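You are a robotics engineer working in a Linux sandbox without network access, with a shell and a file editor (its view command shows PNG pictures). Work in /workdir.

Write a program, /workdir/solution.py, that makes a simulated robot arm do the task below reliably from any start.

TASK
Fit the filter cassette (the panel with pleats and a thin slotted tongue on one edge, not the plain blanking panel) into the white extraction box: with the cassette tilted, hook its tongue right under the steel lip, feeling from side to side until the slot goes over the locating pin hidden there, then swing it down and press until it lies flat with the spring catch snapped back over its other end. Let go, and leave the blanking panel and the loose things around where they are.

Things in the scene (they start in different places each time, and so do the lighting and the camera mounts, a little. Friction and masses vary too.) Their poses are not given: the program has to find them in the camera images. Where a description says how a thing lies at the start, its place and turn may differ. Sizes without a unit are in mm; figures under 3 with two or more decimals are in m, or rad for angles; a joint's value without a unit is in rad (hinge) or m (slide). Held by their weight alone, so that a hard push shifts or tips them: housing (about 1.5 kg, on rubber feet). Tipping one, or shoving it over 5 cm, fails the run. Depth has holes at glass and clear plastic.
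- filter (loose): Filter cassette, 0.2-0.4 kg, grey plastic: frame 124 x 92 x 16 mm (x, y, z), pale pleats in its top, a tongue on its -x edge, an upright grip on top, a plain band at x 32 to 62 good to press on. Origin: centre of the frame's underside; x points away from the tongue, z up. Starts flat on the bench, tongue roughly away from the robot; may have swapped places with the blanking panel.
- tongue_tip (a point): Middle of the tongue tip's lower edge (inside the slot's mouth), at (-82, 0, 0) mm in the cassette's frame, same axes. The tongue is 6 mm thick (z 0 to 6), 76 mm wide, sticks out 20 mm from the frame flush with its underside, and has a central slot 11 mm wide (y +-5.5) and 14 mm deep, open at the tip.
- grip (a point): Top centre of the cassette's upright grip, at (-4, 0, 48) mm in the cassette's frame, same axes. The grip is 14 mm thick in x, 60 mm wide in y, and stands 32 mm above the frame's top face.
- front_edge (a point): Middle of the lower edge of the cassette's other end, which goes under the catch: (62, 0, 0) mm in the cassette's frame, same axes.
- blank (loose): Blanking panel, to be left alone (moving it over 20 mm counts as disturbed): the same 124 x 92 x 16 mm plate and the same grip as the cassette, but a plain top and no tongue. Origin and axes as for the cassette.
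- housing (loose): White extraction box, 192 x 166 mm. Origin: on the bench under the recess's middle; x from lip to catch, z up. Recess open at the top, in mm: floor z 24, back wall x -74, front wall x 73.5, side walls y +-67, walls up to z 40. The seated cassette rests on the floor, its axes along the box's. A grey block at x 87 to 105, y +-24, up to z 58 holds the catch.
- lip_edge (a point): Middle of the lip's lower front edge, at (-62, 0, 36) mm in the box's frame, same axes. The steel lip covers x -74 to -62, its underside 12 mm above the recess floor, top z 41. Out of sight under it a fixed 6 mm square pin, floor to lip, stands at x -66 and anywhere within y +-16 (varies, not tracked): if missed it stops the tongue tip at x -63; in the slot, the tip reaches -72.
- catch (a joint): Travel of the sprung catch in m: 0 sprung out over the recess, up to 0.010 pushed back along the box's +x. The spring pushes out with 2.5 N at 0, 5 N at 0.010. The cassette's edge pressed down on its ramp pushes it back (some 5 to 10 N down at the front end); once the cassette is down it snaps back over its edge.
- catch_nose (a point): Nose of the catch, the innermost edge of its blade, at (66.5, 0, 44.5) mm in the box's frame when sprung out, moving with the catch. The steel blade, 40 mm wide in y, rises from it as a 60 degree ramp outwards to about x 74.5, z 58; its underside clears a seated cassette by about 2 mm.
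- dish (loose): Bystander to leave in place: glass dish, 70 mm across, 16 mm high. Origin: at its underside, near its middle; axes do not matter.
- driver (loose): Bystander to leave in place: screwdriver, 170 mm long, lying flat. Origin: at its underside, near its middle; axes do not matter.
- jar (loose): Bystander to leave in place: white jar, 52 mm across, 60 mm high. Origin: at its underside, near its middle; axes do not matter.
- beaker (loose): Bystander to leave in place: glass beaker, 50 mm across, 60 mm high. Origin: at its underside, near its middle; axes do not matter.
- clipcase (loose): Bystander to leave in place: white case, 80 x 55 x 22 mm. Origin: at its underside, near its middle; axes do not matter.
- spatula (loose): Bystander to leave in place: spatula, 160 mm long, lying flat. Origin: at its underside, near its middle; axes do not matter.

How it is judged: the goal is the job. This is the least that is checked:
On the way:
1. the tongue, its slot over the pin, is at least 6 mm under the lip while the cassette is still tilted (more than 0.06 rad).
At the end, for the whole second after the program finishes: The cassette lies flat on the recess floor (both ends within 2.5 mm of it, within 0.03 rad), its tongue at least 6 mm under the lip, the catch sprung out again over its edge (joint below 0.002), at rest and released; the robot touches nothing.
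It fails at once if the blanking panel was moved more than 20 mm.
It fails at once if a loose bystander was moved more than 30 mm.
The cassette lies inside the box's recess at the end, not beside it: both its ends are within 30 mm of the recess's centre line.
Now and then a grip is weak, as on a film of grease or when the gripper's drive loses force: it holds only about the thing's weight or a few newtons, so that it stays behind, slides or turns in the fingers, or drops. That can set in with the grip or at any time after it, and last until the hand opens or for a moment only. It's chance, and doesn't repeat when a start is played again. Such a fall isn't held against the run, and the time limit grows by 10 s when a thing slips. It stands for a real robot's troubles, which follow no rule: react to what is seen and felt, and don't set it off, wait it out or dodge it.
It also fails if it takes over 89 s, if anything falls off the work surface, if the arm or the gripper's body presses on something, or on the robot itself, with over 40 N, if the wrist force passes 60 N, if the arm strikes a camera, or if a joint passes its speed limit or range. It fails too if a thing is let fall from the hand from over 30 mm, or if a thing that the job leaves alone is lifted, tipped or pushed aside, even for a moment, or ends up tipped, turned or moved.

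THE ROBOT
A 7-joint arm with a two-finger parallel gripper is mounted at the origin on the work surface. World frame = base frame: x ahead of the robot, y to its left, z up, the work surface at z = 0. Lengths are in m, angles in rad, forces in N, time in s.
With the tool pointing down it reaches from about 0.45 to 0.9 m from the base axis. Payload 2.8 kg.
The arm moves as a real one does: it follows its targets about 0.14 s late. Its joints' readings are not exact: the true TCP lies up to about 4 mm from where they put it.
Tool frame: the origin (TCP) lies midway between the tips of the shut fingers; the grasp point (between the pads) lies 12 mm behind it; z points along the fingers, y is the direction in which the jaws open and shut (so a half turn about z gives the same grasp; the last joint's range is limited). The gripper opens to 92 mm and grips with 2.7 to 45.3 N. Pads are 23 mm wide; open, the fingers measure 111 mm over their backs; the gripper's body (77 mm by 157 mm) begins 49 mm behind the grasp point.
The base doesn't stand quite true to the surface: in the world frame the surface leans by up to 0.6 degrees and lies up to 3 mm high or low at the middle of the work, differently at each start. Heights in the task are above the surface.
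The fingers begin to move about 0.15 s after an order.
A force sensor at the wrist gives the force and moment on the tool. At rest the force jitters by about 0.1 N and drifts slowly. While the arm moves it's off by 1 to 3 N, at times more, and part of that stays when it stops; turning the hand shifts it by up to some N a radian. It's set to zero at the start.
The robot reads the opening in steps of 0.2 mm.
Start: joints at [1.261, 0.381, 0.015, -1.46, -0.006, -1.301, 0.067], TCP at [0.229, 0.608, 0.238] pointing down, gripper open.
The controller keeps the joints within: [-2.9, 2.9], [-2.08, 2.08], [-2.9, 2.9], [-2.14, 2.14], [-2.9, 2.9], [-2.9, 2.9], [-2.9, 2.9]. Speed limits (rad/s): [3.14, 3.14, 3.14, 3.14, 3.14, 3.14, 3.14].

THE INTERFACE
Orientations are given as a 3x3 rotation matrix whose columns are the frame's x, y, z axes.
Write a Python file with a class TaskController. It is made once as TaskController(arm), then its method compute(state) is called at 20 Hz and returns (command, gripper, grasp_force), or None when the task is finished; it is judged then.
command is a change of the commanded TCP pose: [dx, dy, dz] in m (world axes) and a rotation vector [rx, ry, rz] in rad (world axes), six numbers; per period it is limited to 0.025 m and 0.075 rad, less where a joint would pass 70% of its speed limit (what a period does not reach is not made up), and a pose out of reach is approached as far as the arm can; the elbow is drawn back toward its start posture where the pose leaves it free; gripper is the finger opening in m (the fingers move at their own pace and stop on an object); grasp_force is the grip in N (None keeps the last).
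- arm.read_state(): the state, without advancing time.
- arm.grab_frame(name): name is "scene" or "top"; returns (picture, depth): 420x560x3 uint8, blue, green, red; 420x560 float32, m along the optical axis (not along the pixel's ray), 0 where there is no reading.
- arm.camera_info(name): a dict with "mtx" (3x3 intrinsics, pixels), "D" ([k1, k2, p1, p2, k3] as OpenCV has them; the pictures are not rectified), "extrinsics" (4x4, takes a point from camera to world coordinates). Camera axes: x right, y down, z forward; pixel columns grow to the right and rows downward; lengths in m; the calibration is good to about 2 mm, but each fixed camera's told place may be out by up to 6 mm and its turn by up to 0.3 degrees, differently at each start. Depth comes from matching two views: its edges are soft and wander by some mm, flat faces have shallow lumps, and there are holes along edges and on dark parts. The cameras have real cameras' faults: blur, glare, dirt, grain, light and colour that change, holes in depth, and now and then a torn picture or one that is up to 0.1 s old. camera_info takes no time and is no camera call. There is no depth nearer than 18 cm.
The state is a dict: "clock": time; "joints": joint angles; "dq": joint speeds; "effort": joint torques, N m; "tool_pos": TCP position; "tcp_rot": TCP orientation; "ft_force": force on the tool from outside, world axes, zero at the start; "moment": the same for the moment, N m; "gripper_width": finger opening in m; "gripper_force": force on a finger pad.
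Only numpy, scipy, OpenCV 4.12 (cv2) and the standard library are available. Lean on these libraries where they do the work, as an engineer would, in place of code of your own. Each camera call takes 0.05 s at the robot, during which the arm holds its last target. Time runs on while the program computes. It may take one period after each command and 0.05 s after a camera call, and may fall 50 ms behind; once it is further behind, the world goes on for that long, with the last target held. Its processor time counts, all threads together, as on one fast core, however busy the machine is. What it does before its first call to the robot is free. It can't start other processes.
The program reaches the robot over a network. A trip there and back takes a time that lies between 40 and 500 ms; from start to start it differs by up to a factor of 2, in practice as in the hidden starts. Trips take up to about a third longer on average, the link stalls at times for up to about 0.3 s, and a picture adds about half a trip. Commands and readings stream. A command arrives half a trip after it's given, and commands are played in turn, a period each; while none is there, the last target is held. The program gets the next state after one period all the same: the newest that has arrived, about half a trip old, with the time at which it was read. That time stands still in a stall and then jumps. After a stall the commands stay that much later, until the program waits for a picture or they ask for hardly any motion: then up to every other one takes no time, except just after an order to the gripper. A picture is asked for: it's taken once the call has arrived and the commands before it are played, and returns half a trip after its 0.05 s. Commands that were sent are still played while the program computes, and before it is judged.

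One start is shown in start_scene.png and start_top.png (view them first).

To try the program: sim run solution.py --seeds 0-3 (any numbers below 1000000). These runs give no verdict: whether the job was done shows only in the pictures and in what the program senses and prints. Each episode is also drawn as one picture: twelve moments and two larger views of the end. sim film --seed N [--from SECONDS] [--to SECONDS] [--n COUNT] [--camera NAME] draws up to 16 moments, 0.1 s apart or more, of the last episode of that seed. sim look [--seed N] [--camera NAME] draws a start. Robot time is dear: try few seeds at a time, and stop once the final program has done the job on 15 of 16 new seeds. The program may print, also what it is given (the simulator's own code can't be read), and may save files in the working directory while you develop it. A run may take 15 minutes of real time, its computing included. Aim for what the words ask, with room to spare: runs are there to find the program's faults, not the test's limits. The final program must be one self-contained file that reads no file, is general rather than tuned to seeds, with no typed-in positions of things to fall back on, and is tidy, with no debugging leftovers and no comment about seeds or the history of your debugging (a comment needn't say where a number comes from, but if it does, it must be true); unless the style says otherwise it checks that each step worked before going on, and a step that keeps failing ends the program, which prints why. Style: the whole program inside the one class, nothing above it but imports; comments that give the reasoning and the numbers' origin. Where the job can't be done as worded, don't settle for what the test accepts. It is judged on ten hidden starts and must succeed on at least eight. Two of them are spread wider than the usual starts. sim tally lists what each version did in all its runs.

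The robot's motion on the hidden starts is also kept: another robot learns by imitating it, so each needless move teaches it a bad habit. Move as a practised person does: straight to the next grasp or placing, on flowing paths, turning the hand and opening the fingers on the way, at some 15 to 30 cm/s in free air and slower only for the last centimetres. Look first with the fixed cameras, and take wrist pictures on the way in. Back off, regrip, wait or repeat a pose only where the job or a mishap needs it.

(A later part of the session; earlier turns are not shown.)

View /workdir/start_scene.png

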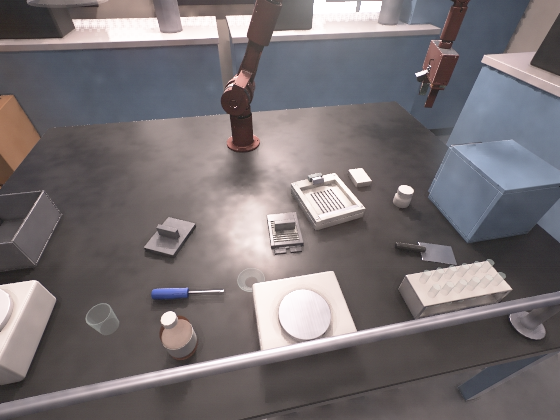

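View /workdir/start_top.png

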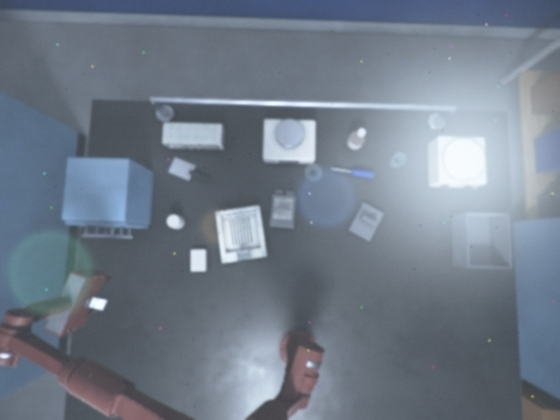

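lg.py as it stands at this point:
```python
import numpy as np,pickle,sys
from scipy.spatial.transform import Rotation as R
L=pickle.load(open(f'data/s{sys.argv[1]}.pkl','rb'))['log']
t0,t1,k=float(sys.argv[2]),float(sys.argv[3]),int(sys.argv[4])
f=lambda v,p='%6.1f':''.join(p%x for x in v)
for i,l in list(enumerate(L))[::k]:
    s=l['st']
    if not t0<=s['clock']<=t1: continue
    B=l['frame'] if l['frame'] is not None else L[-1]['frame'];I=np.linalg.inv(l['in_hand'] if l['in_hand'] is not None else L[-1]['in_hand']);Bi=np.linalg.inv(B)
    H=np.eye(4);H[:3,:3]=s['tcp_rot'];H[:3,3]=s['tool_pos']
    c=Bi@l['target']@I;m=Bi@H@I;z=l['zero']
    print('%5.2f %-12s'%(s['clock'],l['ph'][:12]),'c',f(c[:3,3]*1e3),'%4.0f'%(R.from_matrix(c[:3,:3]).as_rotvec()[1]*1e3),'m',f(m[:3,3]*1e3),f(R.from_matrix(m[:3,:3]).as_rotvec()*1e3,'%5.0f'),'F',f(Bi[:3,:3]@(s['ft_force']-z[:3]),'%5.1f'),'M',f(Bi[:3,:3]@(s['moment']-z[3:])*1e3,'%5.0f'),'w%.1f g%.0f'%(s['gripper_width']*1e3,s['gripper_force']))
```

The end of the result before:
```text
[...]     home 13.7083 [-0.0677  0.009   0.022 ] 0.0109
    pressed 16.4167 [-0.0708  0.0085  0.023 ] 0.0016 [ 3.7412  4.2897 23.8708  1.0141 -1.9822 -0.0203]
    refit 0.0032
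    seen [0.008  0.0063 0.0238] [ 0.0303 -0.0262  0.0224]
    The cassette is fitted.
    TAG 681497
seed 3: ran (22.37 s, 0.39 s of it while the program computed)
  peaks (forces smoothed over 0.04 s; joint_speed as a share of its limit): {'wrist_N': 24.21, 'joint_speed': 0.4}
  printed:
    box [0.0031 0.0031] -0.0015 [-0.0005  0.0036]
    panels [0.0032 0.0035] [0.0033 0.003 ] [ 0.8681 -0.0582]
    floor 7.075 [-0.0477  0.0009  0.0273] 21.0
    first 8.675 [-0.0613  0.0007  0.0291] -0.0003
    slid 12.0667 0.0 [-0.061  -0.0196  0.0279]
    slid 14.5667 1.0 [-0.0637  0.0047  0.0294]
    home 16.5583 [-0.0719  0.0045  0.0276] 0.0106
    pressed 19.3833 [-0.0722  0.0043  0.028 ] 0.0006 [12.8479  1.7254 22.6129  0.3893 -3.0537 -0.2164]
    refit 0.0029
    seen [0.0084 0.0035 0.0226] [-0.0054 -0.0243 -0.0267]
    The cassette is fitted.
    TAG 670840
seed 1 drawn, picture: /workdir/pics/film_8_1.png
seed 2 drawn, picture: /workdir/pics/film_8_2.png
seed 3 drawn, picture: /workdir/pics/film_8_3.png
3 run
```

```bash
cd /workdir; python3 lg.py 3 6 20.5 2 | cut -c1-140; echo; python3 lg.py 2 13.6 17.2 1
```

View /workdir/pics/film_8_2.png

```text
 6.02 _land        c  -48.0  -0.0  34.4 -300 m  -49.1   1.7  58.6    -0 -294    3 F   0.6 -0.2 -3.8 M   -16  401   -1 w13.8 g45
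 6.12 _land        c  -48.0  -0.0  33.2 -300 m  -48.8  -0.2  47.1    -0 -296    3 F   0.2  0.5 -3.6 M    -3  343   -7 w13.8 g45
 6.21 _land        c  -48.0  -0.0  32.0 -300 m  -48.2  -0.1  40.4    -1 -298    1 F   1.2 -0.1 -3.3 M     8  332    5 w13.8 g45
 6.33 _land        c  -48.0  -0.0  30.8 -300 m  -48.2   0.8  37.0    -1 -298   -1 F   1.0 -0.7 -3.4 M     2  332    5 w13.8 g45
 6.42 _land        c  -48.0  -0.0  29.6 -300 m  -48.4   2.0  35.5    -1 -298   -2 F   0.5 -0.4 -3.7 M    10  326    9 w13.8 g45
 6.53 _land        c  -48.0  -0.0  28.4 -300 m  -48.4   3.0  34.1    -1 -298   -3 F   1.1 -0.5 -3.3 M    11  336   -5 w13.8 g45
 6.62 _land        c  -48.0  -0.0  27.2 -300 m  -48.2   2.1  32.9    -1 -298   -2 F   0.3 -1.0 -3.0 M     4  339    3 w13.8 g45
 6.73 _land        c  -48.0  -0.0  26.0 -300 m  -48.0   1.6  31.5    -1 -299   -1 F   0.3 -0.7 -3.2 M     4  332    2 w13.8 g45
 6.83 _land        c  -48.0  -0.0  24.8 -300 m  -47.9   1.2  30.3    -1 -299   -0 F   0.8 -0.5 -3.6 M    -2  340    2 w13.8 g45
 6.92 _land        c  -48.0  -0.0  23.6 -300 m  -47.8   1.0  29.2    -0 -299    0 F   0.3 -0.3 -3.3 M     3  337    2 w13.8 g45
 7.03 _land        c  -48.0  -0.0  22.4 -300 m  -47.8   0.8  27.9    -0 -299    0 F   0.5 -0.0 -3.5 M    17  331   -3 w13.8 g45
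 7.11 _hook_push_i c  -50.0   0.0  28.5 -300 m  -47.8   0.8  27.2    -0 -299    0 F   0.7  0.1  3.0 M    42 -157    2 w13.8 g45
 7.22 _hook_push_i c  -52.0   0.0  28.9 -300 m  -48.3   0.8  26.9    -0 -298    0 F   1.4  0.2  6.5 M   100 -244    0 w13.8 g45
 7.32 _hook_push_i c  -54.0  -0.0  29.3 -300 m  -48.3   0.8  26.9     0 -299    1 F  -0.2  0.0  4.6 M    42  214  -17 w13.8 g45
 7.42 _hook_push_i c  -55.5  -0.0  29.5 -300 m  -48.1   1.0  27.6     0 -303    1 F   0.4 -0.1 -0.2 M    16  -10   14 w13.8 g45
 7.53 _hook_push_i c  -56.5   0.0  29.4 -300 m  -50.1   1.2  29.3     0 -302    0 F  -0.4  0.4 -0.5 M    12   -3   -6 w13.8 g45
 7.62 _hook_push_i c  -57.5  -0.0  29.2 -300 m  -52.6   1.4  30.6    -0 -300   -0 F   0.2  0.2 -0.1 M    13   10   12 w13.8 g45
 7.71 _hook_push_i c  -58.5  -0.0  29.0 -300 m  -54.3   1.2  31.1    -0 -300   -0 F   0.3  0.2  0.0 M     1  -11   -1 w13.8 g45
 7.83 _hook_push_i c  -59.5   0.0  28.7 -300 m  -55.9   1.1  31.3    -0 -299    0 F   0.5  0.4  0.1 M     4   -3   -3 w13.8 g45
 7.91 _hook_push_i c  -60.5   0.0  28.4 -300 m  -56.9   1.0  31.2    -0 -299    0 F   0.6  0.0  0.2 M    18    1    9 w13.8 g45
 8.03 _hook_push_i c  -61.5   0.0  28.1 -300 m  -58.2   0.9  30.9    -0 -299    0 F   0.4  0.3  0.1 M     2    2    3 w13.8 g45
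 8.12 _hook_push_i c  -62.5   0.0  27.9 -300 m  -59.1   0.9  30.6    -0 -299    0 F   0.3  0.4  0.3 M    -1  -25    9 w13.8 g45
 8.22 _hook_push_i c  -63.5  -0.0  27.7 -300 m  -60.1   0.9  30.3    -0 -299    0 F   0.5  0.0 -0.1 M     3    6    3 w13.8 g45
 8.32 _hook_push_i c  -64.5   0.0  27.5 -300 m  -60.8   0.9  30.1    -0 -300    0 F   1.0  0.2  0.3 M    19 -177   13 w13.8 g45
 8.43 _hook_push_i c  -64.6  -0.0  27.4 -300 m  -61.1   0.9  29.6    -0 -302    0 F   2.4  0.6  0.5 M    29 -439   -0 w13.8 g45
 8.53 _hook_push_i c  -64.6   0.0  27.3 -300 m  -61.1   0.8  29.3     1 -304    1 F   2.4  0.5  0.3 M    68 -494   -1 w13.8 g45
 8.62 _hook_push_i c  -64.6  -0.0  27.2 -300 m  -61.2   0.8  29.2     1 -306    1 F   3.1  0.3  0.6 M    65 -631  -10 w13.8 g45
 8.70 _hook_slide  c  -64.5  -1.0  27.2 -300 m  -61.4   0.6  29.0     1 -306    1 F   4.4  0.5  0.8 M   103 -903  -23 w13.8 g45
 8.83 _hook_slide  c  -64.2  -2.0  27.2 -300 m  -61.6   0.3  28.8     1 -306    1 F   6.0  0.9  1.1 M   240-1225  -37 w13.8 g45
 8.93 _hook_slide  c  -63.8  -3.0  27.2 -300 m  -61.6   0.2  28.7     1 -306    1 F   6.1  1.2  1.0 M   228-1307  -24 w13.8 g45
 9.03 _hook_slide  c  -63.5  -4.0  27.2 -300 m  -61.6   0.1  28.7     1 -306   -0 F   6.2  1.2  0.9 M   260-1356  -38 w13.8 g45
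 9.13 _hook_slide  c  -63.2  -5.0  27.2 -300 m  -61.7  -0.1  28.6     1 -306   -2 F   6.7  1.2  0.8 M   273-1425  -19 w13.8 g45
 9.22 _hook_slide  c  -62.8  -6.0  27.2 -300 m  -61.7  -0.2  28.5     1 -306   -3 F   6.8  1.4  0.9 M   295-1449  -15 w13.8 g45
 9.32 _hook_slide  c  -62.3  -7.0  27.2 -300 m  -61.7  -0.9  28.4     1 -306   -4 F   7.0  2.0  0.2 M   383-1423  -38 w13.8 g45
 9.42 _hook_slide  c  -61.9  -8.0  27.3 -300 m  -61.6  -1.7  28.2     1 -306   -4 F   7.0  1.3  0.3 M   340-1401  -40 w13.8 g45
 9.53 _hook_slide  c  -61.5  -9.0  27.3 -300 m  -61.6  -2.7  28.0     1 -306   -4 F   6.1  1.8  0.7 M   310-1298  -27 w13.8 g45
 9.61 _hook_slide  c  -61.2 -10.0  27.4 -300 m  -61.5  -3.3  27.8     1 -306   -5 F   5.9  1.7  0.9 M   341-1203  -46 w13.8 g45
 9.72 _hook_slide  c  -61.0 -11.0  27.5 -300 m  -61.4  -3.7  27.6     2 -306   -5 F   5.6  2.0  1.8 M   402-1162  -42 w13.8 g45
 9.81 _hook_slide  c  -60.8 -12.0  27.7 -300 m  -61.4  -4.4  27.7     2 -305   -6 F   5.1  1.7  1.5 M   370-1090  -42 w13.8 g45
 9.93 _hook_slide  c  -60.6 -13.0  27.8 -300 m  -61.4  -5.5  27.7     1 -304   -6 F   4.5  1.8  1.3 M   343-1016  -53 w13.8 g45
10.03 _hook_slide  c  -60.5 -14.0  27.8 -300 m  -61.3  -7.3  27.9     0 -303   -4 F   4.1  0.5 -0.5 M   229 -869  -39 w13.8 g45
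10.12 _hook_slide  c  -60.4 -15.0  27.8 -300 m  -61.2  -9.6  28.6    -0 -301   -2 F   3.6  0.3 -0.6 M   141 -719  -43 w13.8 g45
10.23 _hook_slide  c  -60.3 -16.0  27.7 -300 m  -61.1 -11.7  29.4    -1 -299   -1 F   3.0  1.4 -0.3 M   135 -617  -51 w13.8 g45
10.32 _hook_slide  c  -60.3 -17.0  27.6 -300 m  -61.1 -12.9  29.8    -1 -298   -0 F   2.9  1.3 -0.2 M   134 -520  -28 w13.8 g45
10.43 _hook_slide  c  -60.3 -18.0  27.4 -300 m  -61.0 -14.3  30.1    -1 -297    0 F   2.9  0.8 -0.4 M   125 -467  -48 w13.8 g45
10.53 _hook_slide  c  -60.3 -19.0  27.2 -300 m  -61.0 -15.4  30.0    -1 -297    0 F   2.6  0.5  0.0 M   129 -482  -37 w13.8 g45
10.62 _hook_slide  c  -60.3 -20.0  27.0 -300 m  -61.0 -16.4  30.0    -1 -296    0 F   2.5  0.8 -0.6 M   125 -486  -41 w13.8 g45
10.73 _hook_slide  c  -60.4 -21.0  26.8 -300 m  -61.0 -17.5  29.9    -1 -296    0 F   1.9  0.7 -0.4 M   120 -485  -61 w13.8 g45
10.83 _hook_slide  c  -60.4 -22.0  26.7 -300 m  -61.0 -18.5  29.8    -1 -296    0 F   2.5  0.3 -0.1 M   109 -469  -31 w13.8 g45
10.93 _hook_slide  c  -60.4 -23.0  26.5 -300 m  -61.0 -19.4  29.8    -1 -295    0 F   2.4  0.6  0.2 M   122 -478  -64 w13.8 g45
11.01 _hook_slide  c  -60.5 -24.0  26.4 -300 m  -60.9 -19.4  29.8    -0 -295   -0 F   1.5  1.5 -0.1 M   288 -352   -5 w13.8 g45
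11.08 _hook_slide  c  -60.6 -25.0  26.2 -300 m  -60.8 -19.4  29.8     1 -295   -1 F   1.2  1.7 -0.3 M   349 -284  -17 w13.8 g45
11.22 _hook_slide  c  -61.1 -25.5  26.1 -300 m  -60.7 -19.5  29.4     4 -296    1 F   1.0  2.2  1.0 M   485 -177    1 w13.8 g45
11.31 _hook_slide  c  -61.6 -25.5  26.1 -300 m  -60.6 -19.4  29.0     4 -297   -1 F   0.8  2.1  0.2 M   430 -153   28 w13.8 g45
11.42 _hook_slide  c  -62.4 -25.5  26.1 -300 m  -60.7 -19.5  28.7     4 -298   -3 F   1.0  4.2  1.0 M   834 -199   80 w13.8 g45
11.53 _hook_slide  c  -62.8 -25.5  26.1 -300 m  -60.7 -19.6  28.5     5 -299   -4 F   1.0  5.8  1.2 M  1190 -186  133 w13.8 g45
11.62 _hook_slide  c  -63.6 -25.5  26.1 -300 m  -60.6 -19.6  28.4     6 -301   -4 F   0.8  6.5  1.2 M  1296 -146  146 w13.8 g45
11.72 _hook_slide  c  -64.4 -25.5  26.2 -300 m  -60.6 -19.6  28.4     6 -303   -4 F   0.8  6.5  1.0 M  1356 -145  156 w13.8 g45
11.82 _hook_slide  c  -64.6 -25.5  26.2 -300 m  -60.7 -19.6  28.2     6 -305   -4 F   2.0  6.9  1.1 M  1367 -365  184 w13.8 g45
11.90 _hook_slide  c  -64.7 -25.5  26.3 -300 m  -60.9 -19.6  28.0     6 -306   -4 F   2.4  7.0  1.7 M  1379 -515  178 w13.8 g45
12.01 _hook_slide  c  -64.7 -25.5  26.4 -300 m  -61.0 -19.6  27.9     7 -307   -4 F   3.0  7.0  1.6 M  1386 -650  165 w13.8 g45
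12.12 _hook_slide  c  -64.7 -18.6  26.5 -300 m  -61.0 -19.6  27.9     7 -307   -4 F   3.3  6.9  1.8 M  1399 -682  182 w13.8 g45
12.22 _hook_slide  c  -64.7 -17.6  26.7 -300 m  -61.0 -19.7  27.9     7 -308   -4 F   3.4  6.9  1.7 M  1384 -674  174 w13.8 g45
12.32 _hook_slide  c  -64.6 -16.6  26.8 -300 m  -61.2 -19.5  27.8     4 -308   -2 F   3.6  2.3  0.9 M   526 -740  -50 w13.8 g45
12.43 _hook_slide  c  -64.4 -15.6  26.9 -300 m  -61.2 -19.6  27.6    -1 -309   -1 F   5.3  2.7  2.4 M   614-1095  -36 w13.8 g45
12.53 _hook_slide  c  -64.2 -14.6  27.1 -300 m  -61.3 -19.6  27.6    -2 -309   -0 F   6.4  2.2  3.9 M   517-1301  -87 w13.8 g45
12.63 _hook_slide  c  -64.0 -13.6  27.4 -300 m  -61.2 -19.7  27.5    -3 -309    1 F   5.8  2.1  3.8 M   568-1192 -117 w13.8 g45
12.73 _hook_slide  c  -63.9 -12.6  27.6 -300 m  -61.2 -19.7  27.6    -4 -309    2 F   5.1  2.0  3.1 M   512-1063 -109 w13.8 g45
12.82 _hook_slide  c  -63.7 -11.6  27.8 -300 m  -61.2 -19.6  27.7    -5 -309    3 F   5.0  1.2  2.5 M   290-1006  -98 w13.8 g45
12.91 _hook_slide  c  -63.6 -10.6  27.9 -300 m  -61.2 -19.4  27.8    -5 -307    6 F   4.9  0.1  2.0 M    97-1088  -98 w13.8 g45
12.99 _hook_slide  c  -63.4  -9.6  28.0 -300 m  -61.1 -19.5  27.9    -3 -305    9 F   4.3  1.0  0.4 M   261 -921 -103 w13.8 g45
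13.12 _hook_slide  c  -63.1  -8.6  28.0 -300 m  -61.2 -18.1  28.3    -5 -304   12 F   5.4 -1.0  0.1 M  -262-1079  -66 w13.8 g45
13.22 _hook_slide  c  -62.9  -7.6  27.9 -300 m  -61.2 -15.6  28.7    -4 -303   11 F   5.8 -1.1 -0.1 M  -229-1113  -58 w13.8 g45
13.32 _hook_slide  c  -62.6  -6.6  27.9 -300 m  -61.2 -14.0  28.9    -4 -303   11 F   5.6 -0.8  0.2 M  -228-1071  -49 w13.8 g45
13.43 _hook_slide  c  -62.3  -5.6  27.8 -300 m  -61.3 -12.4  29.0    -4 -302   10 F   5.3 -0.9  0.2 M  -242-1085  -53 w13.8 g45
13.53 _hook_slide  c  -62.1  -4.6  27.7 -300 m  -61.3 -10.2  29.2    -3 -302    7 F   5.6 -1.0 -0.9 M  -240-1084  -15 w13.8 g45
13.62 _hook_slide  c  -61.8  -3.6  27.6 -300 m  -61.3  -8.5  29.3    -2 -301    6 F   5.3 -0.6 -0.8 M  -249-1096  -21 w13.8 g45
13.72 _hook_slide  c  -61.5  -2.6  27.5 -300 m  -61.4  -6.5  29.5    -2 -300    4 F   5.3 -1.1 -0.4 M  -246-1071  -17 w13.8 g45
13.82 _hook_slide  c  -61.3  -1.6  27.4 -300 m  -61.4  -4.8  29.5    -1 -300    3 F   4.9 -0.5  0.1 M  -235-1060   -5 w13.8 g45
13.92 _hook_slide  c  -61.0  -0.6  27.2 -300 m  -61.4  -3.3  29.5    -1 -299    2 F   4.8 -1.2 -0.2 M  -237-1049   -8 w13.8 g45
14.03 _hook_slide  c  -60.8   0.4  27.1 -300 m  -61.4  -1.8  29.5    -1 -299    1 F   5.0 -1.6  0.2 M  -217 -983    5 w13.8 g45
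14.12 _hook_slide  c  -60.5   1.4  27.0 -300 m  -61.3  -0.5  29.5    -1 -298    1 F   4.8 -1.5 -0.0 M  -205 -894    5 w13.8 g45
14.22 _hook_slide  c  -60.4   2.4  26.9 -300 m  -61.3   0.7  29.5    -0 -298    0 F   3.7 -0.5  0.0 M  -185 -776   -9 w13.8 g45
14.32 _hook_slide  c  -60.3   3.4  26.8 -300 m  -61.3   1.8  29.5    -0 -297   -0 F   3.0 -0.7 -0.0 M  -148 -654    8 w13.8 g45
14.43 _hook_slide  c  -60.3   4.4  26.7 -300 m  -61.4   3.0  29.5    -0 -297   -0 F   2.3 -0.5  0.1 M   -88 -534   14 w13.8 g45
14.52 _hook_slide  c  -60.3   5.4  26.6 -300 m  -61.6   3.9  29.3    -1 -296   -1 F   2.6 -0.7  0.2 M   -99 -505   25 w13.8 g45
14.60 _hook_push_i c  -60.9   3.7  26.5 -300 m  -63.4   5.3  29.4    -0 -290   -5 F   1.5  0.6  0.1 M    12 -169   12 w13.8 g45
14.72 _hook_push_i c  -61.9   3.7  26.4 -300 m  -63.1   7.6  29.4    -1 -292   -5 F   0.7 -0.3  0.2 M    18   -7   14 w13.8 g45
14.82 _hook_push_i c  -62.9   3.7  26.3 -300 m  -62.5   8.5  29.4    -0 -294   -6 F   0.3 -0.3  0.1 M   -39   -3  -15 w13.8 g45
14.93 _hook_push_i c  -63.9   3.7  26.1 -300 m  -61.9   8.0  29.4     0 -296   -5 F   0.4  0.0 -0.1 M   -13  -15   -2 w13.8 g45
14.93 _hook_push_i c  -64.9   3.7  26.0 -300 m  -61.8   7.9  29.4     0 -296   -5 F   0.4  0.2  0.0 M    14   -1   -7 w13.8 g45
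14.93 _hook_push_i c  -64.9   3.7  26.0 -300 m  -61.8   7.9  29.4     0 -296   -5 F   0.4  0.2  0.0 M    14   -1   -7 w13.8 g45
15.22 _hook_push_i c  -65.9   3.7  26.0 -300 m  -62.9   6.5  28.9    -0 -298   -3 F   0.5 -0.0  0.1 M     5    6    6 w13.8 g45
15.32 _hook_push_i c  -66.9   3.7  26.0 -300 m  -63.2   5.5  28.6    -0 -299   -1 F   0.5 -0.1 -0.1 M    13  -22   -6 w13.8 g45
15.43 _hook_push_i c  -67.9   3.7  26.0 -300 m  -64.0   4.8  28.2    -1 -299   -0 F  -0.0 -0.0  0.0 M    -2    1   13 w13.8 g45
15.52 _hook_push_i c  -68.9   3.7  26.0 -300 m  -64.5   4.6  28.1    -0 -299   -0 F   0.0  0.6 -0.1 M    90  -36   -2 w13.8 g45
15.62 _hook_push_i c  -69.9   3.7  26.0 -300 m  -65.3   4.5  27.9     0 -299    0 F   0.1  1.1  0.2 M   235  -70    1 w13.8 g45
15.72 _hook_push_i c  -70.9   3.7  26.1 -300 m  -66.2   4.5  27.9     1 -300    1 F   0.3  1.6 -0.0 M   304  -79   -5 w13.8 g45
15.82 _hook_push_i c  -71.9   3.7  26.1 -300 m  -67.3   4.5  27.9     1 -299    1 F   0.6  1.5 -0.4 M   299  -69  -11 w13.8 g45
15.92 _hook_push_i c  -72.9   3.7  26.1 -300 m  -68.3   4.5  28.0     0 -299    1 F   0.7  1.5 -0.3 M   293  -75  -15 w13.8 g45
16.02 _hook_push_i c  -73.9   3.7  26.2 -300 m  -69.5   4.5  28.0     0 -299    1 F   0.8  1.6 -0.3 M   282  -61   -6 w13.8 g45
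16.13 _hook_push_i c  -74.9   3.7  26.2 -300 m  -70.7   4.5  28.1    -0 -299    1 F   0.6  1.3 -0.2 M   255  -57    5 w13.8 g45
16.23 _hook_push_i c  -75.9   3.7  26.2 -300 m  -71.6   4.5  28.1    -0 -299    0 F   0.3  1.6  0.3 M   267  -87  -15 w13.8 g45
16.32 _hook_push_i c  -76.0   3.7  26.3 -300 m  -71.7   4.5  28.0    -1 -301   -0 F   2.4  1.3  0.7 M   249 -444  -31 w13.8 g45
16.43 _hook_push_i c  -76.0   3.7  26.3 -300 m  -71.7   4.5  27.9    -0 -304    0 F   2.9  0.9  0.5 M   214 -477  -44 w13.8 g45
16.52 _hook_push_i c  -75.9   3.7  26.4 -300 m  -71.9   4.5  27.8     0 -306    0 F   4.6  1.1  1.1 M   215 -901  -57 w13.8 g45
16.62 _swing_down  c  -75.6   3.7  26.4 -298 m  -72.0   4.5  27.6     0 -307    1 F   6.5  0.8  2.8 M   226-1352  -75 w13.8 g45
16.73 _swing_down  c  -75.1   3.7  26.4 -290 m  -72.0   4.4  27.7     0 -308    1 F   6.7  0.9  2.5 M   238-1370  -81 w13.8 g45
16.82 _swing_down  c  -74.7   3.7  26.4 -278 m  -72.0   4.4  27.7     1 -308    1 F   6.7  1.0  2.5 M   221-1399  -80 w13.8 g45
16.93 _swing_down  c  -74.2   3.7  26.4 -262 m  -72.0   4.4  27.5     0 -307    1 F   8.8  0.5  5.5 M   280-1828  -65 w13.8 g45
17.03 _swing_down  c  -73.5   3.7  26.4 -242 m  -71.9   4.3  27.4     0 -299    1 F   9.0  1.4  7.2 M   390-1889  -74 w13.8 g45
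17.12 _swing_down  c  -72.9   3.7  26.4 -218 m  -71.9   4.3  27.4    -0 -288    1 F   8.3  1.5  6.2 M   354-1789  -88 w13.8 g45
17.22 _swing_down  c  -72.7   3.7  26.4 -193 m  -71.9   4.4  27.4    -0 -272    0 F   7.5  1.5  6.0 M   345-1619  -88 w13.8 g45
17.32 _swing_down  c  -72.7   3.7  26.4 -166 m  -71.8   4.4  27.3    -0 -249    0 F   6.5  1.9  4.7 M   315-1398  -85 w13.8 g45
17.42 _swing_down  c  -72.7   3.7  26.4 -138 m  -71.8   4.3  27.4    -0 -227    0 F   6.2  1.9  4.0 M   314-1233  -98 w13.8 g45
17.52 _swing_down  c  -72.7   3.7  26.4 -111 m  -71.8   4.4  27.3    -0 -200    0 F   6.1  1.2  3.8 M   310-1195 -102 w13.8 g45
17.62 _swing_down  c  -72.7   3.7  26.4  -84 m  -71.8   4.4  27.3    -0 -173    0 F   6.0  1.1  5.5 M   290-1191 -131 w13.8 g45
17.73 _swing_down  c  -72.8   3.7  26.4  -60 m  -72.1   4.4  27.8    -0 -145   -0 F   3.8  1.5  6.5 M   281-1452 -148 w13.8 g45
17.82 _swing_down  c  -72.8   3.7  26.4  -38 m  -71.8   4.3  27.4    -0 -120   -1 F   5.4  0.6  4.9 M   290-1243 -164 w13.8 g45
17.93 _swing_down  c  -72.8   3.7  26.4  -20 m  -71.9   4.3  27.4    -0  -92   -1 F   5.3  0.9  4.4 M   267-1277 -200 w13.8 g45
18.02 _swing_down  c  -72.8   3.7  26.3   -5 m  -71.9   4.3  27.4    -0  -68   -1 F   5.7  1.6  5.2 M   297-1290 -197 w13.8 g45
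18.13 _swing_down  c  -72.8   3.7  26.3    4 m  -71.9   4.3  27.4    -0  -44   -1 F   5.5  1.8  5.2 M   278-1289 -212 w13.8 g45
18.23 _swing_down  c  -72.7   3.7  26.3    9 m  -71.6   4.3  26.9    -0  -28   -1 F   5.8  1.5  5.2 M   316-1017 -204 w13.8 g45
18.32 _swing_down  c  -72.8   3.7  25.7   10 m  -71.8   4.3  27.2    -0  -14   -1 F   5.1  0.9  5.1 M   315-1192 -199 w13.8 g45
18.43 _swing_down  c  -72.8   3.7  24.5   10 m  -71.8   4.3  27.3    -0   -4   -1 F   6.1  1.0  5.8 M   345-1293 -213 w13.8 g45
18.52 _swing_down  c  -72.8   3.7  23.3   10 m  -72.0   4.3  27.7    -0    1   -1 F   5.4  1.2  7.4 M   330-1563 -184 w13.8 g45
18.62 _swing_down  c  -72.8   3.7  22.5   10 m  -72.0   4.3  27.7    -0    3   -0 F   7.5  1.2 11.9 M   340-1978 -204 w13.8 g45
18.72 _swing_down  c  -72.8   3.7  21.8   10 m  -72.1   4.2  27.8     0    4   -0 F   9.1  1.5 14.9 M   384-2265 -207 w13.8 g45
18.82 _swing_down  c  -72.8   3.7  21.4   10 m  -72.1   4.3  27.8     0    5   -0 F  10.5  1.7 17.8 M   420-2543 -195 w13.8 g45
18.91 _swing_down  c  -72.8   3.7  21.1   10 m  -72.1   4.3  27.9     1    6   -0 F  10.6  1.7 18.2 M   408-2636 -216 w13.8 g45
19.02 _swing_down  c  -72.8   3.7  20.8   10 m  -72.2   4.2  27.9     1    7    0 F  11.1  1.7 19.0 M   379-2774 -217 w13.8 g45
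19.12 _swing_down  c  -72.8   3.7  20.5   10 m  -72.2   4.3  27.9     1    7    0 F  11.7  1.6 19.6 M   376-2844 -218 w13.8 g45
19.23 _swing_down  c  -72.8   3.7  20.3   10 m  -72.2   4.3  28.0     1    7    0 F  12.2  1.7 20.4 M   397-2927 -230 w13.8 g45
19.32 _swing_down  c  -72.8   3.7  20.2   10 m  -72.2   4.3  27.9     1    7    0 F  12.5  1.8 21.9 M   381-3016 -216 w13.8 g45
19.41 _let_go      c  -72.6   3.9  22.7    9 m  -72.2   4.2  27.9     1    7    0 F  12.9  1.7 22.9 M   395-3068 -218 w13.8 g45
19.52 _let_go      c  -72.2   4.2  27.3    7 m  -72.2   4.3  27.9     1    7    0 F  13.1  1.7 23.7 M   373-3117 -211 w13.8 g45
19.62 _let_go      c  -72.2   4.3  28.0    7 m  -72.2   4.3  28.0     1    8    0 F  12.6  1.5 22.9 M   360-3025 -231 w13.8 g45
19.73 _let_go      c  -72.2   4.3  28.6    7 m  -75.6   1.9  28.7    -3   17    8 F   0.4 -0.7  4.6 M   -89 -395    2 w25.9 g0
19.82 _let_go      c  -72.2   4.3  34.0    7 m  -73.9   2.9  28.6    -1   11    7 F  -0.4  1.3  3.2 M   -22 -360   11 w44.8 g0
19.93 _let_go      c  -72.2   4.3  44.7    7 m  -72.1   4.5  28.8     1    6    4 F   0.5  0.1  3.5 M   -17 -352   -4 w49.3 g0
20.02 _let_go      c  -72.3   4.3  60.8    7 m  -72.2   5.6  30.5     2    7    2 F   0.4 -0.1  3.2 M    -7 -352   10 w50.0 g0
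20.12 _let_go      c  -72.4   4.3  82.0    4 m  -70.9   5.9  36.0     2    4    1 F   0.6  0.5  1.9 M    -4 -376   -8 w50.0 g0
20.22 _let_go      c  -72.5   4.3 102.9   -3 m  -71.2   5.6  46.1     2    6    1 F  -0.1 -0.7  1.6 M   -17 -359   -6 w50.0 g0
20.32 _let_go      c  -72.7   4.4 118.6   -8 m  -71.6   5.3  63.6     1    6    1 F   0.4 -0.9  2.1 M    -4 -370    1 w50.0 g0
20.41 _let_go      c  -72.8   4.4 129.2  -10 m  -71.9   5.2  80.5     1    4    1 F   1.4  1.6  2.7 M    -9 -358    7 w50.0 g0

13.62 _hook_push_i c  -70.0   8.2  22.3 -300 m  -67.7   9.1  22.1     2 -305   -1 F   1.7  2.2  1.1 M   412 -450  -56 w13.8 g45
13.67 _hook_push_i c  -70.1   8.2  22.3 -300 m  -67.7   9.0  22.1     1 -305   -2 F   2.7  2.3  1.6 M   551 -617  -68 w13.8 g45
13.71 _swing_down  c  -70.0   8.2  22.3 -299 m  -67.7   9.0  22.0     1 -306   -3 F   3.4  2.6  1.9 M   622 -725  -68 w13.8 g45
13.77 _swing_down  c  -69.9   8.2  22.3 -298 m  -67.8   8.9  22.0     1 -306   -2 F   4.2  2.5  2.1 M   624 -905  -86 w13.8 g45
13.82 _swing_down  c  -69.8   8.2  22.3 -294 m  -67.8   9.0  22.0     1 -306   -2 F   4.5  2.8  2.5 M   663 -998  -79 w13.8 g45
13.85 _swing_down  c  -69.7   8.2  22.2 -290 m  -67.8   9.0  22.0     1 -306   -2 F   4.6  2.9  2.5 M   687-1025  -85 w13.8 g45
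13.92 _swing_down  c  -69.6   8.2  22.2 -285 m  -67.8   8.9  22.0     1 -306   -2 F   4.8  2.8  2.7 M   692-1055  -92 w13.8 g45
13.95 _swing_down  c  -69.5   8.2  22.2 -278 m  -67.8   8.9  22.0     1 -306   -2 F   4.8  2.8  2.6 M   698-1054  -83 w13.8 g45
14.01 _swing_down  c  -69.3   8.2  22.1 -270 m  -67.8   8.9  22.0     1 -306   -2 F   5.5  3.1  2.9 M   714-1171 -107 w13.8 g45
14.05 _swing_down  c  -69.1   8.2  22.1 -262 m  -67.9   8.9  22.0     2 -305   -2 F   6.6  3.6  4.0 M   857-1465  -74 w13.8 g45
14.12 _swing_down  c  -68.9   8.2  22.0 -252 m  -68.2   8.5  21.8     2 -302   -2 F   6.4  3.6  6.1 M   916-1431  -55 w13.8 g45
14.16 _swing_down  c  -68.8   8.2  22.0 -242 m  -68.4   8.3  21.7     2 -298   -1 F   6.0  3.9  6.7 M   952-1394  -43 w13.8 g45
14.22 _swing_down  c  -68.5   8.2  21.9 -230 m  -68.5   8.3  21.7     1 -292   -1 F   7.1  4.1  6.3 M   959-1430  -51 w13.8 g45
14.25 _swing_down  c  -68.3   8.2  21.8 -218 m  -68.5   8.3  21.7     1 -288   -2 F   6.9  3.8  6.5 M   963-1415  -55 w13.8 g45
14.32 _swing_down  c  -68.1   8.2  21.8 -206 m  -68.5   8.3  21.7     1 -277   -2 F   6.0  3.4  6.2 M   954-1328  -62 w13.8 g45
14.36 _swing_down  c  -68.0   8.2  21.7 -193 m  -68.6   8.3  21.6     1 -270   -2 F   5.8  4.1  6.3 M   945-1291  -67 w13.8 g45
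14.42 _swing_down  c  -67.8   8.2  21.6 -179 m  -68.6   8.3  21.6     1 -258   -2 F   5.4  3.9  6.0 M   947-1187  -56 w13.8 g45
14.47 _swing_down  c  -67.7   8.2  21.5 -166 m  -68.7   8.3  21.6     1 -248   -2 F   5.8  4.1  6.0 M   926-1127  -69 w13.8 g45
14.52 _swing_down  c  -67.5   8.2  21.4 -152 m  -68.7   8.3  21.6     1 -236   -2 F   5.3  3.9  5.2 M   910-1046  -80 w13.8 g45
14.57 _swing_down  c  -67.4   8.2  21.4 -138 m  -68.8   8.3  21.6     0 -224   -2 F   5.6  3.2  6.2 M   874-1002  -86 w13.8 g45
14.62 _swing_down  c  -67.3   8.2  21.3 -124 m  -68.9   8.3  21.5     0 -211   -2 F   4.9  3.0  5.9 M   856 -919  -76 w13.8 g45
14.66 _swing_down  c  -67.2   8.2  21.2 -111 m  -68.9   8.4  21.5     0 -200   -2 F   4.4  2.3  6.2 M   833 -884  -90 w13.8 g45
14.72 _swing_down  c  -67.1   8.2  21.1  -97 m  -69.0   8.4  21.5     0 -184   -2 F   3.8  2.8  5.4 M   811 -812 -120 w13.8 g45
14.77 _swing_down  c  -67.0   8.2  21.0  -84 m  -69.3   8.4  21.7     0 -170   -3 F   3.4  2.8  7.1 M   822-1020 -117 w13.8 g45
14.81 _swing_down  c  -67.0   8.2  21.0  -72 m  -69.4   8.5  21.8    -0 -158   -3 F   3.0  2.6  6.0 M   657 -992  -96 w13.8 g45
14.86 _swing_down  c  -67.0   8.2  20.9  -60 m  -69.5   8.5  21.8    -0 -144   -3 F   2.8  2.7  3.0 M   751 -933  -92 w13.8 g45
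14.91 _swing_down  c  -67.0   8.2  20.8  -48 m  -69.4   8.5  21.5    -0 -130   -3 F   3.6  3.0  5.4 M   732 -638 -118 w13.8 g45
14.96 _swing_down  c  -67.0   8.2  20.8  -38 m  -69.5   8.5  21.5    -0 -116   -3 F   3.3  3.7  5.1 M   673 -619 -129 w13.8 g45
15.02 _swing_down  c  -67.0   8.2  20.7  -28 m  -69.6   8.5  21.5    -0 -100   -3 F   2.7  3.2  5.3 M   692 -575 -133 w13.8 g45
15.06 _swing_down  c  -67.1   8.2  20.7  -20 m  -69.7   8.5  21.5    -0  -89   -3 F   2.4  3.1  5.3 M   693 -566 -129 w13.8 g45
15.10 _swing_down  c  -67.0   8.2  20.6  -12 m  -69.8   8.5  21.5    -0  -78   -3 F   3.6  2.0  5.2 M   678 -548 -140 w13.8 g45
15.16 _swing_down  c  -67.1   8.2  20.6   -5 m  -69.8   8.6  21.4    -1  -64   -3 F   2.4  2.2  5.2 M   670 -533 -152 w13.8 g45
15.21 _swing_down  c  -67.1   8.2  20.5    0 m  -69.9   8.6  21.4    -1  -51   -3 F   1.4  1.2  4.5 M   643 -454 -157 w13.8 g45
15.26 _swing_down  c  -67.1   8.2  20.5    4 m  -70.0   8.6  21.4    -1  -40   -3 F   2.1  1.8  4.5 M   577 -343 -159 w13.8 g45
15.32 _swing_down  c  -67.2   8.2  20.5    8 m  -70.0   8.6  21.2     0  -27   -1 F   1.8  1.8  5.8 M   522 -174 -160 w13.8 g45
15.37 _swing_down  c  -67.3   8.2  20.5    9 m  -69.9   8.6  21.4     1  -18    1 F   0.5  1.2  3.7 M   492  -68 -149 w13.8 g45
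15.41 _swing_down  c  -67.4   8.2  20.5   10 m  -69.9   8.7  21.4     1  -11    1 F  -0.6  1.6  3.6 M   440   -9 -141 w13.8 g45
15.47 _swing_down  c  -67.4   8.2  19.9   10 m  -70.1   8.6  21.7     0   -3    1 F  -1.3  1.3  5.6 M   495 -187 -100 w13.8 g45
15.51 _swing_down  c  -67.4   8.2  19.3   10 m  -70.2   8.7  22.1    -0    2    1 F  -1.0  0.7  7.4 M   476 -462  -52 w13.8 g45
15.57 _swing_down  c  -67.4   8.2  18.9   10 m  -70.2   8.7  22.6    -0    7    1 F  -1.5  1.6 10.1 M   632 -608  -40 w13.8 g45
15.61 _swing_down  c  -67.4   8.2  18.5   10 m  -70.3   8.6  22.9    -0   10    1 F  -1.3  2.2 11.1 M   663 -712  -30 w13.8 g45
15.66 _swing_down  c  -67.4   8.2  18.1   10 m  -70.4   8.6  23.2    -1   12    1 F  -1.1  2.1 11.6 M   677 -851  -36 w13.8 g45
15.72 _swing_down  c  -67.4   8.2  17.7   10 m  -70.4   8.7  23.2    -1   14    1 F  -0.6  2.5 13.7 M   727-1034  -23 w13.8 g45
15.76 _swing_down  c  -67.4   8.2  17.4   10 m  -70.5   8.6  23.2    -1   14    1 F  -0.1  2.5 14.6 M   740-1123  -25 w13.8 g45
15.80 _swing_down  c  -67.4   8.2  17.2   10 m  -70.5   8.6  23.2    -1   15    1 F   0.1  2.7 15.2 M   751-1202  -29 w13.8 g45
15.86 _swing_down  c  -67.4   8.2  16.9   10 m  -70.6   8.6  23.1    -1   15    1 F   0.5  2.9 15.7 M   782-1326  -23 w13.8 g45
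15.92 _swing_down  c  -67.4   8.2  16.7   10 m  -70.6   8.6  23.1    -1   16    2 F   0.9  2.8 16.2 M   793-1400   -9 w13.8 g46
15.96 _swing_down  c  -67.4   8.2  16.5   10 m  -70.7   8.5  23.1    -1   16    2 F   0.8  3.0 16.6 M   822-1470  -12 w13.9 g46
16.02 _swing_down  c  -67.4   8.2  16.2   10 m  -70.7   8.5  23.1    -2   16    2 F   1.2  3.4 17.1 M   835-1517  -26 w13.9 g46
16.06 _swing_down  c  -67.4   8.2  16.0   10 m  -70.7   8.5  23.1    -2   17    2 F   1.5  3.2 17.3 M   821-1574  -20 w13.9 g46
16.12 _swing_down  c  -67.4   8.2  15.9   10 m  -70.7   8.5  23.1    -2   17    2 F   1.9  3.3 17.8 M   840-1626  -16 w13.9 g46
16.17 _swing_down  c  -67.4   8.2  15.7   10 m  -70.8   8.5  23.1    -2   17    2 F   2.2  3.5 18.9 M   877-1700  -20 w13.9 g46
16.19 _swing_down  c  -67.4   8.2  15.6   10 m  -70.8   8.5  23.1    -2   17    2 F   2.3  3.5 19.5 M   876-1751  -19 w13.9 g46
16.27 _swing_down  c  -67.4   8.2  15.5   10 m  -70.8   8.5  23.0    -2   17    2 F   2.8  3.9 21.1 M   934-1838  -29 w13.9 g46
16.32 _swing_down  c  -67.4   8.2  15.5   10 m  -70.8   8.5  23.0    -2   17    2 F   3.2  4.0 22.2 M   964-1889  -13 w13.9 g46
16.37 _swing_down  c  -67.4   8.2  15.5   10 m  -70.8   8.5  23.0    -2   17    2 F   3.5  4.2 23.1 M   987-1954  -35 w13.9 g46
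16.42 _let_go      c  -67.7   8.2  16.1   10 m  -70.8   8.5  23.0    -2   17    2 F   3.7  4.3 23.9 M  1014-1982  -20 w13.9 g46
16.45 _let_go      c  -68.5   8.3  17.9   13 m  -70.8   8.5  23.0    -2   17    2 F   3.9  4.4 24.1 M  1012-2024  -16 w13.9 g46
16.52 _let_go      c  -69.8   8.3  20.8   17 m  -70.8   8.5  23.0    -2   17    2 F   4.0  4.4 24.7 M  1033-2040  -27 w13.9 g46
16.57 _let_go      c  -70.5   8.4  22.5   17 m  -70.8   8.5  23.0    -2   18    2 F   3.9  4.5 24.9 M  1042-2030  -22 w13.9 g46
16.62 _let_go      c  -70.8   8.5  23.0   17 m  -70.8   8.5  23.0    -2   18    2 F   4.0  4.2 24.4 M  1008-2017  -23 w13.9 g46
16.67 _let_go      c  -70.8   8.5  23.0   17 m  -70.8   8.5  23.1    -2   18    2 F   3.7  3.8 23.8 M   920-1989  -18 w13.9 g46
16.72 _let_go      c  -70.8   8.5  23.0   17 m  -71.1   7.3  22.4    -7   19    0 F  -0.7  2.5  3.3 M   142 -210   -9 w15.8 g0
16.77 _let_go      c  -70.8   8.5  23.7   17 m  -70.0   3.7  21.9   -10   20    5 F   2.6 -2.0  3.3 M  -252 -504   -1 w24.2 g0
16.79 _let_go      c  -70.8   8.5  25.8   17 m  -69.4   2.1  22.0   -11   21    8 F   0.1  0.4  3.1 M   -22 -326   -7 w29.7 g0
16.79 _let_go      c  -70.7   8.5  29.3   17 m  -69.4   2.1  22.0   -11   21    8 F   0.1  0.4  3.1 M   -22 -326   -7 w29.7 g0
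16.79 _let_go      c  -70.7   8.5  34.1   17 m  -69.4   2.1  22.0   -11   21    8 F   0.1  0.4  3.1 M   -22 -326   -7 w29.7 g0
16.97 _let_go      c  -70.6   8.4  40.4   17 m  -68.8   6.8  21.7    -2   15    7 F  -0.8 -0.2  2.9 M     3 -319   -3 w49.3 g0
17.02 _let_go      c  -70.6   8.4  48.0   17 m  -69.0   7.5  21.7    -2   15    6 F  -0.8 -0.4  3.0 M    -2 -323   -7 w49.8 g0
17.07 _let_go      c  -70.5   8.3  57.0   17 m  -69.1   8.0  21.8    -1   15    5 F  -0.1 -0.6  2.6 M    -4 -323   -8 w50.0 g0
17.12 _let_go      c  -70.5   8.2  67.4   16 m  -69.3   8.1  22.1    -0   15    5 F   0.0 -0.8  2.5 M   -11 -333   -3 w50.0 g0
17.17 _let_go      c  -70.5   8.1  79.0   14 m  -69.4   8.3  23.2    -0   15    5 F   0.9  0.3  2.6 M    -4 -342   -1 w50.0 g0
17.19 _let_go      c  -70.4   8.1  90.5   10 m  -69.5   8.4  24.2     0   15    4 F   0.5  0.5  2.5 M    -7 -355    6 w50.0 g0
```

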